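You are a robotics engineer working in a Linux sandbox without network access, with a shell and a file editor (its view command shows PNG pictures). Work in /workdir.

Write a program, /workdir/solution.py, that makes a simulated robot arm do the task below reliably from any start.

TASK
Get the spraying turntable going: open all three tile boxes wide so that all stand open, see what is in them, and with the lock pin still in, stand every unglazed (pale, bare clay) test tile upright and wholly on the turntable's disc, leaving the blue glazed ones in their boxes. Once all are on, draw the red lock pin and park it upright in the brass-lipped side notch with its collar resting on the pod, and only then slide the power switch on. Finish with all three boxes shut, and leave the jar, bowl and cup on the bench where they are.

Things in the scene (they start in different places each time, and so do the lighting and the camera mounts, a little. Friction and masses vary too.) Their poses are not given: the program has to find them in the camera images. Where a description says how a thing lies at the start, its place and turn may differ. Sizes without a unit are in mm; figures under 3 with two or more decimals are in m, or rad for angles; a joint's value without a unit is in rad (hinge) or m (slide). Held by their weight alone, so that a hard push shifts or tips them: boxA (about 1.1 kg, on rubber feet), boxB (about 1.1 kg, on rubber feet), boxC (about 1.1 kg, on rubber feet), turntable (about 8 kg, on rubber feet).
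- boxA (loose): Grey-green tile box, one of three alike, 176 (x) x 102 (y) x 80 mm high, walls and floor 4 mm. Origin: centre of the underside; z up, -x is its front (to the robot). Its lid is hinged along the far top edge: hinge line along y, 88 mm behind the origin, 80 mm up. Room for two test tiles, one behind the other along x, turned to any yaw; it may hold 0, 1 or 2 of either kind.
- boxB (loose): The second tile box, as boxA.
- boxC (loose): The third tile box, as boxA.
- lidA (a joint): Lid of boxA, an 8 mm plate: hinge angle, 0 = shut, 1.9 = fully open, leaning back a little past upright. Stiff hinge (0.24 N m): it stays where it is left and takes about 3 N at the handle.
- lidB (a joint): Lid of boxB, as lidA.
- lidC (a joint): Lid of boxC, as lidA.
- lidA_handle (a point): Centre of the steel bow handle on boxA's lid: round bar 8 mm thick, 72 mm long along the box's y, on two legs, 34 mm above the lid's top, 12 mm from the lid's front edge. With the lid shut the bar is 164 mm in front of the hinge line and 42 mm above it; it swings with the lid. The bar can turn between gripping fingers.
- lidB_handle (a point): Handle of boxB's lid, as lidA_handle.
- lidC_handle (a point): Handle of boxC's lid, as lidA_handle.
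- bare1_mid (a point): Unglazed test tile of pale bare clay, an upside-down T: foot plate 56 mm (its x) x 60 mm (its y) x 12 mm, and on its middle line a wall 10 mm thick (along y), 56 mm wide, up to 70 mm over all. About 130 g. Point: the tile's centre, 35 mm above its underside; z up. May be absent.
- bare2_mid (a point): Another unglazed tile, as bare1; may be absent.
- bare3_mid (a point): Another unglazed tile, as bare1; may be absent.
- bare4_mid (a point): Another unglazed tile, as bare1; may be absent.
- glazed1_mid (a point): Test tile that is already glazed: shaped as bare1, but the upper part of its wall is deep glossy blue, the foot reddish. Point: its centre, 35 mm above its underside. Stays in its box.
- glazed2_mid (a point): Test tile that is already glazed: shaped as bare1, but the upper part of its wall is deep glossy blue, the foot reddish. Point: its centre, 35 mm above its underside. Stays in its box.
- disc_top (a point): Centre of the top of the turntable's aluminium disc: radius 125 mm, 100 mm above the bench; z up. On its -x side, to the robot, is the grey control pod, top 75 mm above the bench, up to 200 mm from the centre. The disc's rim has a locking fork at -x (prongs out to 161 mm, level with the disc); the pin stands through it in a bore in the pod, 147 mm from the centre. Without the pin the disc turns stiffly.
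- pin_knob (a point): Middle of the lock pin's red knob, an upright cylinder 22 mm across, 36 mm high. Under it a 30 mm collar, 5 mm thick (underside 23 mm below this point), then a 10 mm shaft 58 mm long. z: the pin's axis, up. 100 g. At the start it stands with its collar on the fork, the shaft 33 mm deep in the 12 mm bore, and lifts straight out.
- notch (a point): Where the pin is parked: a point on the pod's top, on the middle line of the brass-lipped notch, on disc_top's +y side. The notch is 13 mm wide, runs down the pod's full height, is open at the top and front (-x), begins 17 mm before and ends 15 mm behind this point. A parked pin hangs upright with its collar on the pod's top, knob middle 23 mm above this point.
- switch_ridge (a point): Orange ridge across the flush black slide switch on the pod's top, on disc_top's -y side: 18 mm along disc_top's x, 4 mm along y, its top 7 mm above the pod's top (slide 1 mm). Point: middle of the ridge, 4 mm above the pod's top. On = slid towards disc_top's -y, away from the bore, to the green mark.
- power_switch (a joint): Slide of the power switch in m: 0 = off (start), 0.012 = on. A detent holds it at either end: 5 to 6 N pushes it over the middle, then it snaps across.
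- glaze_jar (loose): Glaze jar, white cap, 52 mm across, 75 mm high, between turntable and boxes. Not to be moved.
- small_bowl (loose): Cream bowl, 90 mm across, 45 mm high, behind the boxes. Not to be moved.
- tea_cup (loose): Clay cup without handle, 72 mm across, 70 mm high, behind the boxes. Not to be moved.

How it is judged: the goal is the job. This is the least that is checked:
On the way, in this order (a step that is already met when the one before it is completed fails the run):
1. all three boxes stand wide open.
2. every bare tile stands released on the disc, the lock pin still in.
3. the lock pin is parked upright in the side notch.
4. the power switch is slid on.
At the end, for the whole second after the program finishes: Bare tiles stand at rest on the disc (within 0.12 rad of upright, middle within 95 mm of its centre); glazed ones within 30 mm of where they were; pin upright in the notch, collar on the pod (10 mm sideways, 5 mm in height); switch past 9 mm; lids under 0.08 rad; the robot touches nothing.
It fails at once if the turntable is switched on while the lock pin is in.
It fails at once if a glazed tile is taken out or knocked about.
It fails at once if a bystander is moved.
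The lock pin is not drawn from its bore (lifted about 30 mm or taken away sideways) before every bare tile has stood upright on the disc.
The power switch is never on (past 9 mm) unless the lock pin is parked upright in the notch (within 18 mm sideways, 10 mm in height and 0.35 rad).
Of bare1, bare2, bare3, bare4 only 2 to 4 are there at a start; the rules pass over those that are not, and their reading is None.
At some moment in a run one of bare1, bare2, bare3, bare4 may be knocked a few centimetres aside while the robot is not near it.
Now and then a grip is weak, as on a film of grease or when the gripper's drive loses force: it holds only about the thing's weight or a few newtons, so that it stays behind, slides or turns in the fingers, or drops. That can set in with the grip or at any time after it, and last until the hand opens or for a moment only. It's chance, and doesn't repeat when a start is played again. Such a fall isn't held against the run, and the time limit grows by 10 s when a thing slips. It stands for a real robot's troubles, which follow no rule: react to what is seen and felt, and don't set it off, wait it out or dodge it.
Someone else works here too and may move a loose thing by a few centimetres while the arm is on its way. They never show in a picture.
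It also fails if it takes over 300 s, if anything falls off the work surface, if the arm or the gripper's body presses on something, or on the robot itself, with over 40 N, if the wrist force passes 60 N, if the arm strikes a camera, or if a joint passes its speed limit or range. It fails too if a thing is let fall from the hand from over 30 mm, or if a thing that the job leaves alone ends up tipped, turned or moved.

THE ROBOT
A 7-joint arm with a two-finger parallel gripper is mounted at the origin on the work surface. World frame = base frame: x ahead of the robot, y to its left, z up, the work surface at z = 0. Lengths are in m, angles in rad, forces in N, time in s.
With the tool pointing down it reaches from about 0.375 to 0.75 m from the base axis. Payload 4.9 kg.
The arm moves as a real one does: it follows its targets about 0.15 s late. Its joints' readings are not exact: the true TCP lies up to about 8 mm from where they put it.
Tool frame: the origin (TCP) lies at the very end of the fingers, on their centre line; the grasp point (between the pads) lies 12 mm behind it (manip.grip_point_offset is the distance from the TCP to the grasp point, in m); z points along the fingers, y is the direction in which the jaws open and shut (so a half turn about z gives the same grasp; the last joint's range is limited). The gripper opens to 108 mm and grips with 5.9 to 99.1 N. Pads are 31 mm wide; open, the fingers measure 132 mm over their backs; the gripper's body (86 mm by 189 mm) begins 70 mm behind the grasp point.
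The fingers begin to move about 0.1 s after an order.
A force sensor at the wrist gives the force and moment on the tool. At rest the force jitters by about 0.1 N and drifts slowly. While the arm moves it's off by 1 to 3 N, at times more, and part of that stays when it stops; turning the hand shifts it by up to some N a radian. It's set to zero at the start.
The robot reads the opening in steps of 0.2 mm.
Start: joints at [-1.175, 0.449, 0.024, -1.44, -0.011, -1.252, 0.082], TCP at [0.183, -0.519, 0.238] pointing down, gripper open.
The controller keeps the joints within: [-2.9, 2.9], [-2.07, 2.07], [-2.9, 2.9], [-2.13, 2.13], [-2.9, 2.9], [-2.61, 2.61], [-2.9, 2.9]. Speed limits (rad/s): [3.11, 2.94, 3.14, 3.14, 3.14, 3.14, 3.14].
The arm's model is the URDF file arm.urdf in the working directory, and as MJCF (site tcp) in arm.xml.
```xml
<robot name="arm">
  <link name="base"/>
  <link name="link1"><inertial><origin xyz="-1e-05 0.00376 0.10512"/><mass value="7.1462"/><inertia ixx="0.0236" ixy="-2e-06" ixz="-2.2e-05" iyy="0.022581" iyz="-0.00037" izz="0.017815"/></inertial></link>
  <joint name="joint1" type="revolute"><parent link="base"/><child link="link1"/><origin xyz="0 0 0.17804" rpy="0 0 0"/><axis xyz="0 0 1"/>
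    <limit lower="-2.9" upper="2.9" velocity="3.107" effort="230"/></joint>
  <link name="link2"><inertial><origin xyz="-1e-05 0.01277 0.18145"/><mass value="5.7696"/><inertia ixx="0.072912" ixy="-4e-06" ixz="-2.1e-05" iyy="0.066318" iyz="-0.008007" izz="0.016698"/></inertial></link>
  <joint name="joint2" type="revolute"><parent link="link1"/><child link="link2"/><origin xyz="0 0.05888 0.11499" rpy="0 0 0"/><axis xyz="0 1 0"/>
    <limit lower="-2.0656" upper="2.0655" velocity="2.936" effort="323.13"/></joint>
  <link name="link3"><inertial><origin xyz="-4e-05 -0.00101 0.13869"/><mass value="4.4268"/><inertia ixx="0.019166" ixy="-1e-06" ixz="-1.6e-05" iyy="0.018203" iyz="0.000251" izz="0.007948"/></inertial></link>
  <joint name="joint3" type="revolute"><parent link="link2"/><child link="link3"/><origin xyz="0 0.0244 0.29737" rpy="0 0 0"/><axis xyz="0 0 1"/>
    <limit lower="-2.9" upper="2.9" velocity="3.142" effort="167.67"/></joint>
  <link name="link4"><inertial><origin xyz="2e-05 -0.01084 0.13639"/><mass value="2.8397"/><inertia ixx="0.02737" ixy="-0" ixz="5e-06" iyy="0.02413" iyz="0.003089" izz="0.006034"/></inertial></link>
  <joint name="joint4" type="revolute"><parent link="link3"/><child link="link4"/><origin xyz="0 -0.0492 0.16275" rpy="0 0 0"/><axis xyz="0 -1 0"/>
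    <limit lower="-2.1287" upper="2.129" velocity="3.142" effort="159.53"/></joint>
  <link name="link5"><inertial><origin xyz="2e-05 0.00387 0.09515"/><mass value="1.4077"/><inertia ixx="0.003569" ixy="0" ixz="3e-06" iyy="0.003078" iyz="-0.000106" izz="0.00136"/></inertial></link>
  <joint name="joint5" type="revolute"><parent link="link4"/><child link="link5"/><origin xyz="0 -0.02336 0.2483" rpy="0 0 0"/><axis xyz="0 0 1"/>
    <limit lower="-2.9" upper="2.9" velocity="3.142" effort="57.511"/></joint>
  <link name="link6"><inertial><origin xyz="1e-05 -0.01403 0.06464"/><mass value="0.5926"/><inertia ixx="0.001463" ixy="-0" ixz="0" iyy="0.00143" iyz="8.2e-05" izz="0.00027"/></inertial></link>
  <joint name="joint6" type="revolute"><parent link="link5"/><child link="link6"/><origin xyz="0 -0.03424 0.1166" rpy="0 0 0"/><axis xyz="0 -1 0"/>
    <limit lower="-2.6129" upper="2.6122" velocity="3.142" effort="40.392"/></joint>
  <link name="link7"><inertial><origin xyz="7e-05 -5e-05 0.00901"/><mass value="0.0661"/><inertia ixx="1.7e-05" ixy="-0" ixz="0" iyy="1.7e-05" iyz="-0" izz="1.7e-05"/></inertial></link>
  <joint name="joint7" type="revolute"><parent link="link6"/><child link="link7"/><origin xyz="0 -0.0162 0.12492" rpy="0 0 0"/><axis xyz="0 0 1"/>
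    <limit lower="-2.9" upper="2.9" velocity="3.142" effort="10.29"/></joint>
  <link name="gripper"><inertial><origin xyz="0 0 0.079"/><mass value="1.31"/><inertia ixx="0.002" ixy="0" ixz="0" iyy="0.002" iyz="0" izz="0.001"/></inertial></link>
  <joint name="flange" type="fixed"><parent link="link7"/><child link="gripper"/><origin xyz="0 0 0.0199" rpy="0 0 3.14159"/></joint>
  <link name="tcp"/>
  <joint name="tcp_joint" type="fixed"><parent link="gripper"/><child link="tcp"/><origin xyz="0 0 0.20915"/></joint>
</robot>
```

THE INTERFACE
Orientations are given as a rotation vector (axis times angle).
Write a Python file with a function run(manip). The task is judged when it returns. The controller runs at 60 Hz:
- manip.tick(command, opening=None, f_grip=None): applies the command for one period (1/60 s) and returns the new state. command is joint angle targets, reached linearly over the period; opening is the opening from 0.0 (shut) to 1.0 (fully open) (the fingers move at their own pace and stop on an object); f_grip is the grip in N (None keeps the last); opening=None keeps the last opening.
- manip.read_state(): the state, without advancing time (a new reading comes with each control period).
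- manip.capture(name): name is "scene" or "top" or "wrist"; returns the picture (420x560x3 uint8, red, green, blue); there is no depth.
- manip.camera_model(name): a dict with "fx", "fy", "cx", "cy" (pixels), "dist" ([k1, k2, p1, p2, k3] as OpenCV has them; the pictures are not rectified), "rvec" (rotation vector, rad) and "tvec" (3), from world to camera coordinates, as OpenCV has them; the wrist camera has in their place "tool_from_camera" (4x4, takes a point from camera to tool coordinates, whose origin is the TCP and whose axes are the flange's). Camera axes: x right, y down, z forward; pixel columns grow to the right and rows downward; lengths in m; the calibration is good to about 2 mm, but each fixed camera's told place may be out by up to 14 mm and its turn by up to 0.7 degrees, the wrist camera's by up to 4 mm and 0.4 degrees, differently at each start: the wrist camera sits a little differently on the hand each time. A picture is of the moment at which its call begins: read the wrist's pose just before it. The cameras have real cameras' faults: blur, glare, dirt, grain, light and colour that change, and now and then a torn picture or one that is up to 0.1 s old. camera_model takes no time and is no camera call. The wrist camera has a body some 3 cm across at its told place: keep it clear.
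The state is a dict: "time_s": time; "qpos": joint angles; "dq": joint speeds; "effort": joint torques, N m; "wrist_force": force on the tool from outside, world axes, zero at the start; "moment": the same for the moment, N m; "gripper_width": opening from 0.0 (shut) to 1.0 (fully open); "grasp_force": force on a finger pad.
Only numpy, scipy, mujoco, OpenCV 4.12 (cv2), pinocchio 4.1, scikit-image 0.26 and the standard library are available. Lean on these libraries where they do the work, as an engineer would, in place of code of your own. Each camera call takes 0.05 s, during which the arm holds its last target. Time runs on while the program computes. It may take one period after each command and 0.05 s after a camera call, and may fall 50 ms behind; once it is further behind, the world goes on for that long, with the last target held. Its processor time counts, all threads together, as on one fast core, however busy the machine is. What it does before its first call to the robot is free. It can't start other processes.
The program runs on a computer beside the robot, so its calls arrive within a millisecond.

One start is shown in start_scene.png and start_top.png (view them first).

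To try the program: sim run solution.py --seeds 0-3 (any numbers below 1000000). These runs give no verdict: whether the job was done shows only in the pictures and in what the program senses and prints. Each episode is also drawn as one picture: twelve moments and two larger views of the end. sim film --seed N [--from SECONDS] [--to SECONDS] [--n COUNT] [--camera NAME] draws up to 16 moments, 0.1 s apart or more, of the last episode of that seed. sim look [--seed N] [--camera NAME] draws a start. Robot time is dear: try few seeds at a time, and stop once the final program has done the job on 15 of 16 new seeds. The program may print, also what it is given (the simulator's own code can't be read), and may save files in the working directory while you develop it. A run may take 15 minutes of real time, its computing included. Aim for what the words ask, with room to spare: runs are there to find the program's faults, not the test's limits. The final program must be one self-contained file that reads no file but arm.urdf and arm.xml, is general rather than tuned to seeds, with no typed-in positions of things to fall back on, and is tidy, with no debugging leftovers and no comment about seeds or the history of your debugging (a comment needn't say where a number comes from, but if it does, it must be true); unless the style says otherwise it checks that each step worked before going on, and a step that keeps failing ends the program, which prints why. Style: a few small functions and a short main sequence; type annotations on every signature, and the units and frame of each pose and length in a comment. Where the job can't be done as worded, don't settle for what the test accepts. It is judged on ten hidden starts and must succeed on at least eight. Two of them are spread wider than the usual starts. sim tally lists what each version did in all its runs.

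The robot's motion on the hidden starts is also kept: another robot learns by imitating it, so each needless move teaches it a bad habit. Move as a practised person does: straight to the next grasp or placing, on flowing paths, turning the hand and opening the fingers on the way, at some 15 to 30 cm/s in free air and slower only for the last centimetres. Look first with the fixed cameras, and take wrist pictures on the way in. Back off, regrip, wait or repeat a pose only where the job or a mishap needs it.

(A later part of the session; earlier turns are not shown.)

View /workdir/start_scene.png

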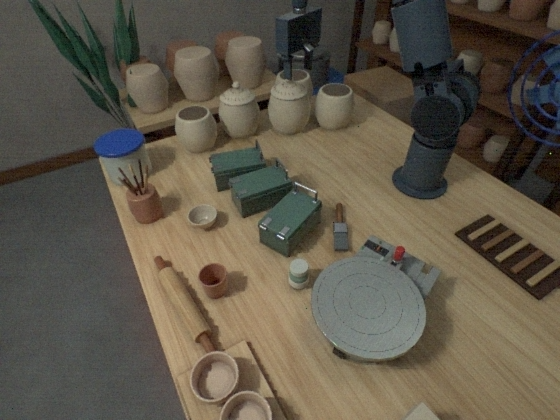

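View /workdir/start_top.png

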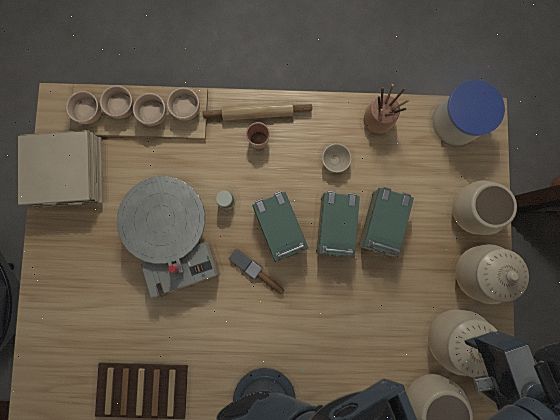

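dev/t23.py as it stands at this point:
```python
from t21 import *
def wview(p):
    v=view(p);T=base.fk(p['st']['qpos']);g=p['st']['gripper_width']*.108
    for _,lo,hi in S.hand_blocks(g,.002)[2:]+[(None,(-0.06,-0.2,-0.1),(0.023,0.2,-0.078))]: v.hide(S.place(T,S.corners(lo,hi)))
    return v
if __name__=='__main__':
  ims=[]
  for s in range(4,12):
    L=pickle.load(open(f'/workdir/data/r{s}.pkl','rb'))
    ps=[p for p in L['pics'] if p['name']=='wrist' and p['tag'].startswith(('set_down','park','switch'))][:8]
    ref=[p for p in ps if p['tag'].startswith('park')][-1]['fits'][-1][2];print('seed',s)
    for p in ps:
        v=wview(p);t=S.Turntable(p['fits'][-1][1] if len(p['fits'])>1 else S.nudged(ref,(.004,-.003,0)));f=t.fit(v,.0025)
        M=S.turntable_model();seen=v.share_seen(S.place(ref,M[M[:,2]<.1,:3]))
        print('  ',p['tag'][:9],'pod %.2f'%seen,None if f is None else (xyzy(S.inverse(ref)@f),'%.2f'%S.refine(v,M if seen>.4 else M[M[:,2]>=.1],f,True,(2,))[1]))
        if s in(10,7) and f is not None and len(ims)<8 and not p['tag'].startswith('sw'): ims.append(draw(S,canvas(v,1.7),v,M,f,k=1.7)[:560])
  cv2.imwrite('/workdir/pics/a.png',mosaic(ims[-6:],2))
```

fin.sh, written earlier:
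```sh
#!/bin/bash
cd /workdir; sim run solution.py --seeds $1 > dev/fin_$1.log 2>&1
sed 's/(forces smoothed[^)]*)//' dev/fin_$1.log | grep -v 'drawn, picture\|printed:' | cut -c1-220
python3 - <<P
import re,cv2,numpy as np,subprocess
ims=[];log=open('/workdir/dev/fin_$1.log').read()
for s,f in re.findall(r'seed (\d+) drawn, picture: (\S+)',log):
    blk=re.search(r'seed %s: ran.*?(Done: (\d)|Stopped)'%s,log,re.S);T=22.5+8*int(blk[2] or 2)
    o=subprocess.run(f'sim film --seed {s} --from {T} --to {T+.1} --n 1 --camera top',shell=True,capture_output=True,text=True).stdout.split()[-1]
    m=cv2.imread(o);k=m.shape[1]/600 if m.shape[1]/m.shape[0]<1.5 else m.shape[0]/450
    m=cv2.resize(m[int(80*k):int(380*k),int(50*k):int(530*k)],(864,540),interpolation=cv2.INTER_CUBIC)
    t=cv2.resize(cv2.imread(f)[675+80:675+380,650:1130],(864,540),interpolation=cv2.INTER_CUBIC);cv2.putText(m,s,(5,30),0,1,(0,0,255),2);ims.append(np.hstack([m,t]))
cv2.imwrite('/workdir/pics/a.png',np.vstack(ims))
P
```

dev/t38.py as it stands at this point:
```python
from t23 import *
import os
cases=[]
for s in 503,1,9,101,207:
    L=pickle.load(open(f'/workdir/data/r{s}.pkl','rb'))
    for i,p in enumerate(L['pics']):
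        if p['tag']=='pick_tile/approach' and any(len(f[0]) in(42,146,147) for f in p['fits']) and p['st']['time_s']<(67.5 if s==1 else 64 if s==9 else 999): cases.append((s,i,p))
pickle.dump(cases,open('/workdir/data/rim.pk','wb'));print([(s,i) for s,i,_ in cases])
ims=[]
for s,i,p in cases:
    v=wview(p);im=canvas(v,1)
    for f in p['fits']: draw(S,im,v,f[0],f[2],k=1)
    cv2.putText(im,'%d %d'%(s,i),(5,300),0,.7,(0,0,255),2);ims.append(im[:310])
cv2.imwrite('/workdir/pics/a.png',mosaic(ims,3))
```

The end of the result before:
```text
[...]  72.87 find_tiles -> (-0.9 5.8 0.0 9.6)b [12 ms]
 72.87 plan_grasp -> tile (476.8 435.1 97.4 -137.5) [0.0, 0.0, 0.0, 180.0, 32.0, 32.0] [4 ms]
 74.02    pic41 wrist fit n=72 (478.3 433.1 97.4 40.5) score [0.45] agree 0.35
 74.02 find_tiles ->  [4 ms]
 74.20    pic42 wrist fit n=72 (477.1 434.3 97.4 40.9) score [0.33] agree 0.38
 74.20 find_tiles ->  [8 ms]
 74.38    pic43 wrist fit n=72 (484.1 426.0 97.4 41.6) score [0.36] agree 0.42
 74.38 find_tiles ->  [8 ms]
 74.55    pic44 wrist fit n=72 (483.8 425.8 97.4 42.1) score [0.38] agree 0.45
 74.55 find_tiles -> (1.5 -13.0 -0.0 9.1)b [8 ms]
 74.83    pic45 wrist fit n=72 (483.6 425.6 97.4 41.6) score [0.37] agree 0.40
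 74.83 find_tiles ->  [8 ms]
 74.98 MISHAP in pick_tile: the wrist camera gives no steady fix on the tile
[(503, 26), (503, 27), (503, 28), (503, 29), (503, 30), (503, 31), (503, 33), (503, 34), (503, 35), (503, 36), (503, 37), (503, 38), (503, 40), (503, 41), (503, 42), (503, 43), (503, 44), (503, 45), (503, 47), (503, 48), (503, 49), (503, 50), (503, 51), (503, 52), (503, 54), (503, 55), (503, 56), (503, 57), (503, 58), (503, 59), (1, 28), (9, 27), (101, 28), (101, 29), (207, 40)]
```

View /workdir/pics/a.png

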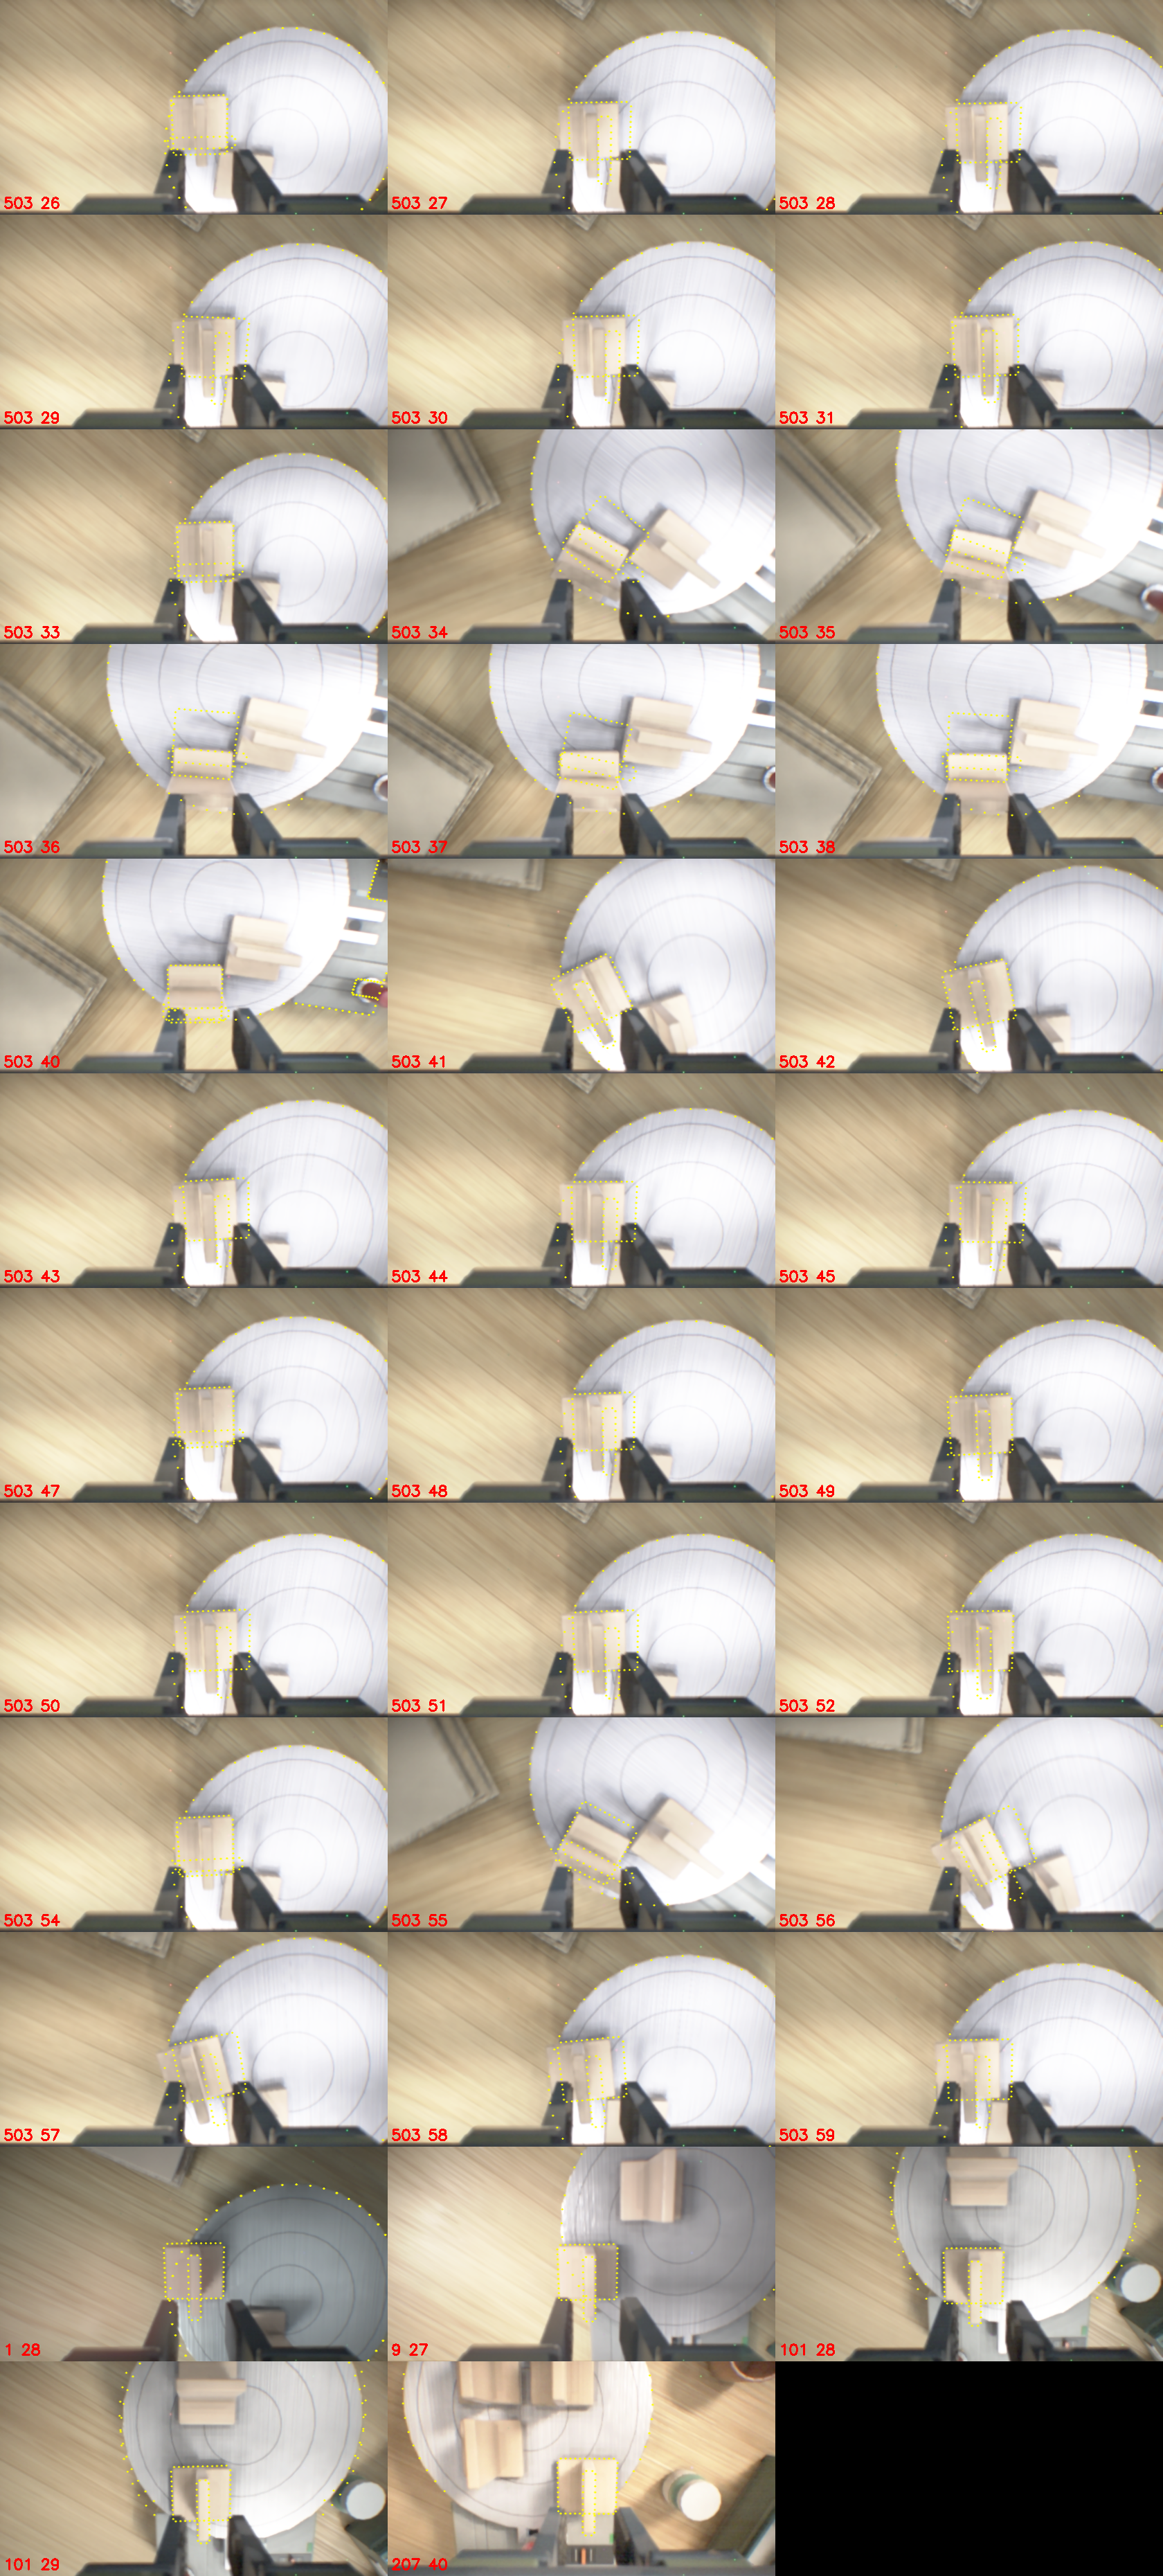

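```bash
cd /workdir/dev && cat > t39.py <<'E'
from t23 import *
cases=pickle.load(open('/workdir/data/rim.pk','rb'))
truth={503:(476.8,434,41.5,103.9),1:(492.5,456.7,28.7,103.3),9:(450.1,362.9,35.8,103.8),101:(486.5,275.5,32.4,103),207:(503.1,214.8,26.8,98.5)}
def model(cf,cc,eye=None):
    crest=S.patch(S.WALL[0][:2],S.WALL[1][:2],.07,cc,.005)
    return np.vstack([crest,S.patch(S.FOOT[0][:2],S.FOOT[1][:2],.007,cf,.007) if eye is None else S.outline(S.corners(*S.FOOT),eye,cf,.005)])
for s,i,p in cases:
    v=wview(p);x,y,a,z=truth[s];T=S.pose((x/1e3,y/1e3,z/1e3),(0,0,np.radians(a)));g=T@S.pose((.004,-.004,0),(0,0,.04));out=[]
    for cf,cc,span,turns in (S.WARM,S.CREST,.04,np.arange(15)*np.pi/15),(S.WARM,S.WARM,.04,np.arange(15)*np.pi/15),(S.WARM,S.WARM,.015,(-.1,0,.1)):
        t,sc=S.search(v,model(cf,cc),g,(span,span),turns,.0025,1,.055)[0];t,ag=S.refine(v,model(cf,cc,v.eye_in(t)),t,True,(4,3,2));d=xyzy(S.inverse(T)@t)
        out.append('%5.1f %5.1f %5.1f  %.2f %.2f'%(d[0],d[1],S.wrap(d[3],180),sc,ag))
    print(s,i,*out,sep=' | ')
E
python3 t39.py
```

```text
503 | 26 |   1.5   1.2   1.1  0.43 0.34 |   2.4   0.5   2.8  0.51 0.38 |   2.3   0.5   2.8  0.56 0.35
503 | 27 |   1.3  -3.0   2.3  0.44 0.23 |   1.5   0.6   3.1  0.52 0.43 |   1.5   0.6   3.1  0.55 0.43
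503 | 28 |   2.4  -4.3   4.6  0.42 0.22 |   1.9   0.6   2.7  0.53 0.41 |   1.9   0.6   2.7  0.54 0.41
503 | 29 |   2.1  -4.0   4.4  0.39 0.18 |   1.7   0.7   2.6  0.48 0.44 |   1.6   0.7   2.6  0.50 0.44
503 | 30 |   1.5  -2.9   1.4  0.42 0.19 |   2.1   0.7   2.7  0.54 0.46 |   2.1   0.7   2.7  0.58 0.46
503 | 31 |   1.5  -2.9   1.3  0.41 0.17 |   1.6   1.2   1.6  0.56 0.48 |   1.6   1.1   1.8  0.57 0.48
503 | 33 |   1.0  -2.0  -0.2  0.45 0.28 |   2.6   1.3   1.5  0.52 0.42 |   2.6   1.3   1.5  0.56 0.42
503 | 34 |   2.6 -26.7   2.6  0.49 0.27 |   5.2 -31.4  10.2  0.40 0.12 |   1.4  -0.4   0.4  0.39 0.40
503 | 35 |   4.3 -33.9  11.0  0.46 0.12 |   1.5 -15.0  -0.3  0.42 0.34 |   1.6 -15.0  -0.5  0.40 0.34
503 | 36 |   1.4 -14.6  -0.7  0.43 0.30 |   1.5 -37.1   1.3  0.39 0.25 |   1.2 -16.0  -0.9  0.37 0.25
503 | 37 |   1.2 -16.2   0.1  0.46 0.33 |   1.4 -38.0   1.4  0.38 0.21 |   0.9 -16.8  -0.4  0.35 0.31
503 | 38 |   2.9 -38.3   5.1  0.46 0.25 |   1.1 -38.4   0.0  0.39 0.22 |   0.9 -17.5  -0.6  0.37 0.25
503 | 40 |   0.6  -0.3   1.2  0.54 0.58 |   0.9 -16.6   1.6  0.40 0.28 |   0.6  -0.3   1.1  0.39 0.42
503 | 41 |   2.0  -2.9  -3.1  0.44 0.33 |   3.4  -0.4   0.6  0.49 0.31 |   3.4  -0.4   0.7  0.48 0.31
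503 | 42 |   1.3 -11.2  -1.6  0.37 0.33 |   2.9   0.2   2.0  0.45 0.27 |   1.8   0.2   1.8  0.46 0.34
503 | 43 |   1.6  -3.2   2.4  0.40 0.18 |   1.7   0.4   2.8  0.46 0.46 |   1.7   0.4   2.8  0.49 0.46
503 | 44 |   0.9  -3.5   0.0  0.38 0.21 |   1.7   0.7   3.0  0.48 0.46 |   1.4   0.7   2.8  0.47 0.41
503 | 45 |   0.6  -2.8   0.1  0.40 0.23 |   1.6   0.8   3.2  0.47 0.50 |   1.1   0.7   3.0  0.48 0.50
503 | 47 |   2.1  -2.4   2.0  0.42 0.24 |   1.9   0.9   2.7  0.53 0.42 |   1.9   0.9   2.7  0.55 0.42
503 | 48 |   0.9  -9.7  -2.1  0.41 0.33 |   2.2   0.7   2.5  0.47 0.42 |   2.2   0.7   2.5  0.51 0.42
503 | 49 |   2.0  -3.9   4.5  0.41 0.19 |   1.4   0.6   2.2  0.46 0.52 |   1.3   0.6   2.0  0.48 0.50
503 | 50 |   1.0  -3.2   0.2  0.38 0.20 |   2.2   0.7   2.2  0.47 0.41 |   2.2   0.7   2.2  0.53 0.41
503 | 51 |   1.2  -3.1   0.2  0.40 0.16 |   1.7   0.6   2.5  0.46 0.45 |   1.6   0.6   2.6  0.49 0.58
503 | 52 |   1.4  -3.4   0.1  0.38 0.21 |   2.0   0.6   2.8  0.47 0.42 |   2.0   0.6   2.8  0.49 0.35
503 | 54 |   1.1  -2.5   1.2  0.45 0.24 |   1.6   0.6   2.7  0.53 0.35 |   1.6   0.6   2.7  0.56 0.35
503 | 55 |   2.6 -27.7   2.5  0.45 0.26 |   1.4 -13.2   0.9  0.39 0.38 |   1.5 -13.2   1.2  0.38 0.38
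503 | 56 |   1.6  -0.8  -1.5  0.42 0.40 |   1.2  -1.2  -0.1  0.47 0.28 |   2.0  -0.3   0.7  0.45 0.40
503 | 57 |   1.9 -11.5   1.5  0.41 0.25 |   1.9  -0.4   2.3  0.43 0.35 |   1.9  -0.4   2.3  0.43 0.35
503 | 58 |   1.0 -11.3  -1.4  0.43 0.31 |   1.5   0.3   2.0  0.40 0.37 |   1.3   0.5   1.2  0.41 0.35
503 | 59 |   0.9 -10.9  -0.4  0.41 0.38 |   1.2   0.7   0.9  0.37 0.30 |   1.2   0.7   1.0  0.39 0.36
1 | 28 |   0.0  -0.1   0.0  0.48 0.45 |  -0.1  -0.6   1.2  0.44 0.38 |  -0.1  -0.6   1.1  0.45 0.38
9 | 27 |  -0.0   0.0   0.0  0.56 0.43 |  -0.1   0.1  -0.1  0.48 0.45 |  -0.1   0.1  -0.1  0.49 0.45
101 | 28 |  -0.0  -0.0   0.1  0.76 0.69 |   0.1  -0.1   0.6  0.72 0.63 |   0.1  -0.1   0.6  0.76 0.63
101 | 29 |  -0.3   0.0   1.4  0.71 0.59 |  -0.4   0.2   1.0  0.68 0.56 |  -0.4   0.2   1.0  0.72 0.56
207 | 40 |   0.0  -0.0   0.0  0.72 0.66 |   0.1   0.0  -0.3  0.65 0.69 |   0.1   0.0  -0.3  0.65 0.69
```

```bash
cd /workdir; wc -l src/*.py; cat src/a_head.py src/b_vision.py src/c_things.py
```

```bash
cd /workdir; cat src/f_scene.py; cat dev/t39.py; cat dev/fin.sh dev/ed.py
```

```bash
cd /workdir; cat src/g_task.py
```

```text
  111 src/a_head.py
  156 src/b_vision.py
   84 src/c_things.py
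   61 src/d_space.py
  256 src/e_robot.py
  216 src/f_scene.py
  497 src/g_task.py
 1381 total
"""Open the tile boxes, load the bare tiles on the turntable, park its lock pin, switch on, shut the boxes.

Lengths are in m, angles in rad, forces in N, times in s. A pose is a 4x4 matrix that takes points from a
thing's own frame to the world (the arm's base frame, as its joint readings give it) unless a comment says
otherwise. The frames of box, turntable and tool are those of the task; a tile's origin is under its foot.
"""
from __future__ import annotations

import copy
import itertools
from collections import deque
from dataclasses import dataclass, field
from functools import partial
from typing import Any, Callable, Iterable, Sequence

import cv2
import mujoco
import numpy as np
from numpy.lib.stride_tricks import sliding_window_view
from scipy.interpolate import BPoly
from scipy.spatial.transform import Rotation

Array = np.ndarray
Vector = Sequence[float] | Array

PERIOD = 1 / 60  # s
STROKE = 0.108  # m between the pads when fully open
TRIES = 5  # of any one step
UP = np.array([0.0, 0.0, 1.0])


class Mishap(Exception):
    """One try at a step went wrong; the message says how."""


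class Slip(Mishap):
    """What the fingers held has got away."""


class StepFailed(Exception):
    """A step keeps failing, which ends the program."""


# ---------------------------------------------------------------- geometry

def pose(position: Vector = (0, 0, 0), spin: Vector = (0, 0, 0)) -> Array:
    """Pose from a position (m) and a rotation vector (rad), both in the parent frame."""
    result = np.eye(4)
    result[:3, :3] = cv2.Rodrigues(np.array(spin, float))[0]
    result[:3, 3] = position
    return result


def pointing_down(position: Vector, yaw: float) -> Array:
    """Tool pose at `position` (m, parent frame) with the fingers down and the camera towards `yaw`."""
    return pose(position, (0, 0, yaw)) @ np.diag([1.0, -1.0, -1.0, 1.0])


def place(frame: Array, points: Vector) -> Array:
    """Points (m) taken from the frame whose pose is `frame` to its parent."""
    return np.asarray(points) @ frame[:3, :3].T + frame[:3, 3]


def inverse(frame: Array) -> Array:
    """The pose of the parent in the frame whose pose is given."""
    return np.linalg.inv(frame)


def nudged(frame: Array, shift: Vector, turn: float = 0.0) -> Array:
    """The pose moved by `shift` (m, parent frame) and turned about the vertical through its origin."""
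    result = pose(spin=(0, 0, turn)) @ frame
    result[:3, 3] = frame[:3, 3] + shift
    return result


def backed(tool: Array, distance: float) -> Array:
    """The tool pose drawn back by `distance` m along the fingers."""
    return tool @ pose((0, 0, -distance))


def yaw_of(frame: Array) -> float:
    """The direction (rad from the parent's x) of a pose's x axis."""
    return float(np.arctan2(frame[1, 0], frame[0, 0]))


def bearing_of(frame: Array) -> float:
    """The direction (rad from world x) in which a pose's origin lies from the arm's base."""
    return float(np.arctan2(frame[1, 3], frame[0, 3]))


def wrap(angle: float | Array, period: float = 2 * np.pi) -> float | Array:
    """The angle brought within half a period of zero."""
    return (angle + period / 2) % period - period / 2


def apart(a: Array, b: Array) -> float:
    """Distance (m) between the origins of two poses."""
    return float(np.linalg.norm(a[:3, 3] - b[:3, 3]))


def corners(low: Vector, high: Vector) -> Array:
    """The eight corners (m) of a block that lies along its frame's axes."""
    return np.array(list(itertools.product(*zip(low, high))), float)


def circle(centre: Vector, radius: float, count: int) -> Array:
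    """Points (m, frame of `centre`) on a level circle, anticlockwise."""
    angles = np.arange(count) * 2 * np.pi / count
    return np.asarray(centre) + radius * np.c_[np.cos(angles), np.sin(angles), np.zeros(count)]


# ---------------------------------------------------------------- fitting edge models to pictures
# A model has one row per edge point: place (m) and direction in the thing's frame, then the contrast: weights
# on log(red, green, blue) that give about 1 more on the edge's left, seen from the camera, than on its right.

GREEN = np.array([-6.0, 6.0, 0.0])
WARM = np.array([7.0, -2.0, -5.0])
LIGHT = np.array([1.5, 1.5, 1.5])
GREY = np.array([-5.0, -1.0, 6.0])
PINK = np.array([5.5, -16.5, 15.5])  # clay against the wooden bench
CREST = np.array([0.0, 0.0, 4.0])  # a tile's top, pale or glazed, has more blue than its foot
GLAZE = np.array([-0.523, -0.523, 0.977])  # high where it is blue or dark; bare clay is warm or bright
LEVELS = np.arange(256, dtype=np.float32)
TONES = 0.85 * np.log(LEVELS + 10) - 0.4 * np.log(280 - LEVELS)  # a logarithm that also spreads glare


class View:
    """A picture without lens distortion, as log colours that are NaN where the hand is in the way."""

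    def __init__(self, picture: Array, lens: Array, camera: Array) -> None:
        """`lens` is the 3x3 camera matrix (pixels) and `camera` the camera's pose in the world."""
        self.log = cv2.GaussianBlur(cv2.LUT(picture, TONES), (3, 3), 0.6)
        self.matrix = lens @ inverse(camera)[:3]
        self.eye = camera[:3, 3]

    def pixels(self, points: Array) -> Array:
        """Pixel coordinates of points (m, world)."""
        rays = points @ self.matrix[:, :3].T + self.matrix[:, 3]
        return rays[..., :2] / rays[..., 2:]

    def colours(self, pixels: Array) -> Array:
        """Log colours at a two-dimensional array of pixel coordinates."""
        return cv2.remap(self.log, pixels.astype(np.float32), None, cv2.INTER_LINEAR, borderValue=(np.nan,) * 3)

    def hull(self, points: Array) -> Array:
        """The outline (pixels) of the convex body with the corners `points` (m, world)."""
        return cv2.convexHull(np.rint(self.pixels(points)).astype(np.int32))

    def hide(self, points: Array) -> None:
        """Blank out the convex body with the corners `points` (m, world)."""
        cv2.fillConvexPoly(self.log, self.hull(points), (np.nan,) * 3)

    def through(self, points: Array) -> View:
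        """A copy with only what is seen through the opening with the corners `points` (m, world)."""
        result = copy.copy(self)
        mask = cv2.fillConvexPoly(np.zeros(self.log.shape[:2], np.uint8), self.hull(points), 1)
        result.log = cv2.copyTo(self.log, mask, np.full_like(self.log, np.nan))
        return result

    def colours_at(self, points: Array) -> Array:
        """Log colours of a list of points (m, world); NaN for those out of sight."""
        return self.colours(self.pixels(points)[None])[0]

    def share_seen(self, points: Array) -> float:
        """The share of the points (m, world) that are in sight."""
        return float(np.isfinite(self.colours_at(points)[:, 0]).mean())

    def eye_in(self, frame: Array) -> Array:
        """The camera's place (m) in the frame whose world pose is given."""
        return place(inverse(frame), self.eye)


def edges(path: Vector, contrast: Array, step: float = 0.006, closed: bool = False) -> Array:
    """Model of the line through the points `path` (m), with a row about every `step` m."""
    path = np.array(path, float)
    rows = []
    for start, end in zip(path, np.roll(path, -1, axis=0) if closed else path[1:]):
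        length = np.linalg.norm(end - start)
        count = max(1, round(length / step))
        points = start + np.outer((np.arange(count) + 0.5) / count, end - start)
        rows.append(np.c_[points, np.tile(np.r_[(end - start) / length, contrast], (count, 1))])
    return np.vstack(rows)


def patch(low: Vector, high: Vector, z: float, contrast: Array, step: float = 0.006) -> Array:
    """Model of a level rectangle between the (x, y) corners `low` and `high` at height `z` (m)."""
    path = [(low[0], low[1], z), (high[0], low[1], z), (high[0], high[1], z), (low[0], high[1], z)]
    return edges(path, contrast, step, closed=True)


def outline(points: Array, eye: Array, contrast: Array, step: float = 0.006) -> Array:
    """Model of the convex body with corners `points` as seen from `eye` above it (m, the same frame)."""
    flat = (points - eye)[:, :2] / (eye[2] - points[:, 2:])
    model = edges(points[cv2.convexHull(flat.astype(np.float32), returnPoints=False)[:, 0]], contrast, step, True)
    return model[np.abs(model[:, 5]) < 0.99]


def search(view: View, model: Array, guess: Array, span: Vector, turns: Vector, cell: float,
           count: int = 1, spacing: float = 0.0) -> list[tuple[Array, float]]:
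    """The `count` best poses, `spacing` m or more apart, with scores from 0 to 1. Tried are the `turns` about z
    on a grid of `cell` m within +-`span` (m, along x and y) of the pose `guess`."""
    eye, reach = view.eye_in(guess), np.rint(np.array(span) / cell).astype(int)
    layers, layer = np.unique(np.c_[model[:, 2].round(2), model[:, 6:]], axis=0, return_inverse=True)
    sides = []
    for turn in turns:
        ends = place(pose(spin=(0, 0, turn)), np.stack([model[:, :3], model[:, :3] + 1e-3 * model[:, 3:6]]))
        here, ahead = eye[:2] + (ends[..., :2] - eye[:2]) * (layers[layer, :1] - eye[2]) / (ends[..., 2:] - eye[2])
        left = (ahead - here)[:, ::-1] * (-1, 1)
        left *= 1.2 * cell / np.linalg.norm(left, axis=1, keepdims=True)
        sides.append([here + left, here - left])
    low = np.min(sides, axis=(0, 1, 2))
    cells = np.rint((np.array(sides) - low) / cell).astype(int)
    rows, columns = cells.max(axis=(0, 1, 2)) + 2 * reach + 1
    x, y = low - reach * cell
    planes = {z: cv2.warpPerspective(
        view.log, view.matrix @ guess @ [[0, cell, x], [cell, 0, y], [0, 0, z], [0, 0, 1]], (int(columns), int(rows)),
        flags=cv2.INTER_LINEAR | cv2.WARP_INVERSE_MAP, borderValue=(np.nan,) * 3) for z in set(layers[:, 0])}
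    maps = np.array([cv2.transform(planes[z], np.array([contrast])) for z, *contrast in layers])
    windows = sliding_window_view(maps, tuple(2 * reach + 1), axis=(1, 2))
    scores = np.array([np.fmax(np.minimum(windows[layer, *left.T] - windows[layer, *right.T], 1), 0).mean(axis=0)
                       for left, right in cells])
    away = sum(np.meshgrid(*(np.linspace(-1, 1, 2 * n + 1) ** 2 for n in reach), indexing="ij"))
    best, found = scores.max(axis=0) * (1 - 0.05 * away), []  # of equal fits, the nearer to the guess wins
    for _ in range(count):
        _, score, _, (column, row) = cv2.minMaxLoc(best)
        shift = ((row, column) - reach) * cell
        found.append((guess @ pose((*shift, 0), (0, 0, turns[scores[:, row, column].argmax()])), score))
        cv2.circle(best, (column, row), round(spacing / cell), 0, cv2.FILLED)
    return found


def edge_profiles(view: View, model: Array, frame: Array, reach: int) -> tuple[Array, Array, Array]:
    """Pixels and normals of a model at the pose `frame`, and each point's contrast at half-pixel steps along
    its normal within +-`reach` pixels."""
    pixels = view.pixels(place(frame, model[:, :3]))
    normals = (view.pixels(place(frame, model[:, :3] + 1e-4 * model[:, 3:6])) - pixels)[:, ::-1] * (-1, 1)
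    normals /= np.linalg.norm(normals, axis=1, keepdims=True)
    across = np.arange(-reach - 1.5, reach + 1.6, 0.5)[:, None]
    values = np.einsum("nsc,nc->ns", view.colours(pixels[:, None] + across * normals[:, None]), model[:, 6:])
    return pixels, normals, values[:, :-6] - values[:, 6:]


def refine(view: View, model: Array, frame: Array, height_known: bool = False,
           reaches: Iterable[int] = (5, 3, 3, 2)) -> tuple[Array, float]:
    """The pose `frame` adjusted in place and yaw until the model lies on the picture's edges, and the share
    of the visible edge points that then agree."""
    damping = np.diag([1e4, 1e4, 1e12 if height_known else 1e4, 1e2])
    for reach in reaches:
        pixels, normals, steps = edge_profiles(view, model, frame, reach)
        seen = np.isfinite(steps).all(axis=1)
        steps = np.nan_to_num(steps) * seen[:, None]
        peak = np.clip(steps.argmax(axis=1), 1, 4 * reach - 1)
        before, top, after = (steps[np.arange(len(peak)), peak + i] for i in (-1, 0, 1))
        between = np.clip((after - before) / np.maximum(2 * (2 * top - before - after), 1e-6), -1, 1)
        offsets = (peak + between) / 2 - reach
        moved = [view.pixels(place(nudged(frame, d[:3], d[3]), model[:, :3])) for d in 1e-4 * np.eye(4)]
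        jacobian = ((moved - pixels) * normals).sum(axis=2).T / 1e-4
        change = np.zeros(4)
        for _ in range(4):
            weights = np.clip(1.5 * top, 0, 1) / (1 + ((offsets - jacobian @ change) / (0.35 * reach)) ** 2)
            weighted = jacobian.T * weights
            change = np.linalg.solve(weighted @ jacobian + damping, weighted @ offsets)
        frame = nudged(frame, change[:3], change[3])
    agree = (np.abs(offsets - jacobian @ change) < 1.3) & (top > 0.25)
    return frame, float(agree.sum() / max(seen.sum(), len(model) / 2))


# ---------------------------------------------------------------- what the things look like

HINGE = np.array([0.088, 0.0, 0.080])  # m, box frame
BAR = np.array([-0.164, 0.0, 0.042])  # m, lid frame (origin on the hinge, axes those of the box when shut)
LID = (-0.176, -0.051, 0.0), (0.0, 0.051, 0.008)  # m, lid frame: opposite corners of the plate
FLOOR = 0.004  # m, box frame
FOOT = (-0.028, -0.030, 0.0), (0.028, 0.030, 0.012)  # m, tile frame
WALL = (-0.028, -0.005, 0.012), (0.028, 0.005, 0.070)  # m, tile frame
DISC_TOP, POD_TOP = 0.100, 0.075  # m above the bench
BORE = np.array([-0.147, 0.0, DISC_TOP])  # m, turntable frame: underside of the pin's collar when it locks
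NOTCH = np.array([-0.183, 0.065, POD_TOP])  # m, turntable frame: the same when it is parked
RIDGE = np.array([-0.166, -0.0575, POD_TOP + 0.007])  # m, turntable frame: top of the switch's ridge when off
THROW = 0.012  # m, of the switch along -y
KNOB_TOP = 0.041  # m above the collar's underside


def lid_frame(angle: float) -> Array:
    """Pose of the lid in the box frame."""
    return pose(HINGE, (0, angle, 0))


def finger_model(gap: float) -> Array:
    """The fingertips, `gap` m apart, as measured in wrist pictures (m, tool frame turned about x to have z up)."""
    lines = [([(0.0155, 0.0117, 0.04), (0.0155, 0.0102, 0.002)], 0.004),
             ([(0.0155, 0.0095, 0.0), (0.0155, 0.0045, 0.0)], 0.001),
             ([(0.0125, 0.0, 0.001), (-0.0125, 0.0, 0.001)], 0.0025)]
    return np.vstack([edges(((np.array(line) + (0, gap / 2, 0)) * (1, -side, 1))[::side], -LIGHT, step)
                      for line, step in lines for side in (-1, 1)])


def lid_model(angle: float, eye: Array) -> Array:
    """A lid and its handle (box frame) seen from `eye` (m, box frame)."""
    lid = lid_frame(angle)
    plate = place(lid, corners(*LID))
    if angle < 0.03:
        plate = np.vstack([plate, plate - (0, 0, 0.013)])
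    parts = [outline(plate, eye, GREEN, 0.008)]
    bar = place(lid, BAR)
    side = np.cross((0, 1, 0), eye - bar)
    side *= 0.004 / np.linalg.norm(side)
    contrast = -GREEN if angle < 0.7 else 0.5 * (GREEN - LIGHT)
    parts += [edges([bar + s * (side - (0, 0.028, 0)), bar + s * (side + (0, 0.028, 0))], contrast) for s in (-1, 1)]
    if angle < 1.0:
        for low, high in (0.021, 0.0395), (-0.0395, -0.021):
            strap = [(-0.002, high, 0.009), (-0.0295, high, 0.009), (-0.0295, low, 0.009), (-0.002, low, 0.009)]
            parts.append(edges(place(lid, strap), -GREEN))
    return np.vstack(parts)


def box_model(angle: float, eye: Array) -> Array:
    """A box (its own frame) with its lid at `angle`, seen from `eye` (m, box frame)."""
    lid = lid_model(angle, eye)
    if angle < 1.3:
        return lid
    rim = outline(corners((-0.088, -0.051, 0.067), (0.088, 0.051, 0.080)), eye, GREEN, 0.008)
    opening = patch((-0.084, -0.047), (0.084, 0.047), 0.080, -GREEN, 0.012)
    return np.vstack([lid[lid[:, 2] > 0.1], rim[rim[:, 0] < 0.087], opening])


def tile_model(contrast: Array, eye: Array | None = None) -> Array:
    """An upright tile (its own frame) whose foot has `contrast` with the ground, seen from `eye` (m, tile
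    frame) or else from roughly above."""
    crest = patch(WALL[0][:2], WALL[1][:2], WALL[1][2], CREST, 0.005)
    if eye is None:
        return np.vstack([crest, patch(FOOT[0][:2], FOOT[1][:2], 0.007, contrast, 0.007)])
    return np.vstack([crest, outline(corners(*FOOT), eye, contrast, 0.005)])


def knob_model(eye: Array) -> Array:
    """The upright pin's knob (frame under its collar) seen from `eye` (m, that frame)."""
    return outline(np.vstack([circle((0, 0, z), 0.011, 14) for z in (0.005, KNOB_TOP)]), eye, -0.5 * GREEN, 1.0)


def turntable_model(step: float = 0.008) -> Array:
    """Disc, pod, switch track and notch (turntable frame), as measured in wrist pictures."""
    rim = edges(circle((0, 0, DISC_TOP), 0.124, round(0.45 / step)), GREY, 1.0, closed=True)
    pod = [(-0.102, 0.096, POD_TOP), (-0.2, 0.096, POD_TOP), (-0.2, -0.096, POD_TOP), (-0.102, -0.096, POD_TOP)]
    track = [(-0.153, -0.092, POD_TOP), (-0.153, -0.0325, POD_TOP), (-0.179, -0.0325, POD_TOP),
             (-0.179, -0.092, POD_TOP)]
    lips = [(-0.199, -0.0095), (-0.168, -0.0095), (-0.168, 0.0095), (-0.199, 0.0095)]
    return np.vstack([rim[rim[:, 0] > -0.085], edges(pod, GREY, step), edges(track, -LIGHT, step / 2),
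                      edges([(x, NOTCH[1] + y, POD_TOP) for x, y in lips], -GREY, step / 2)])
```

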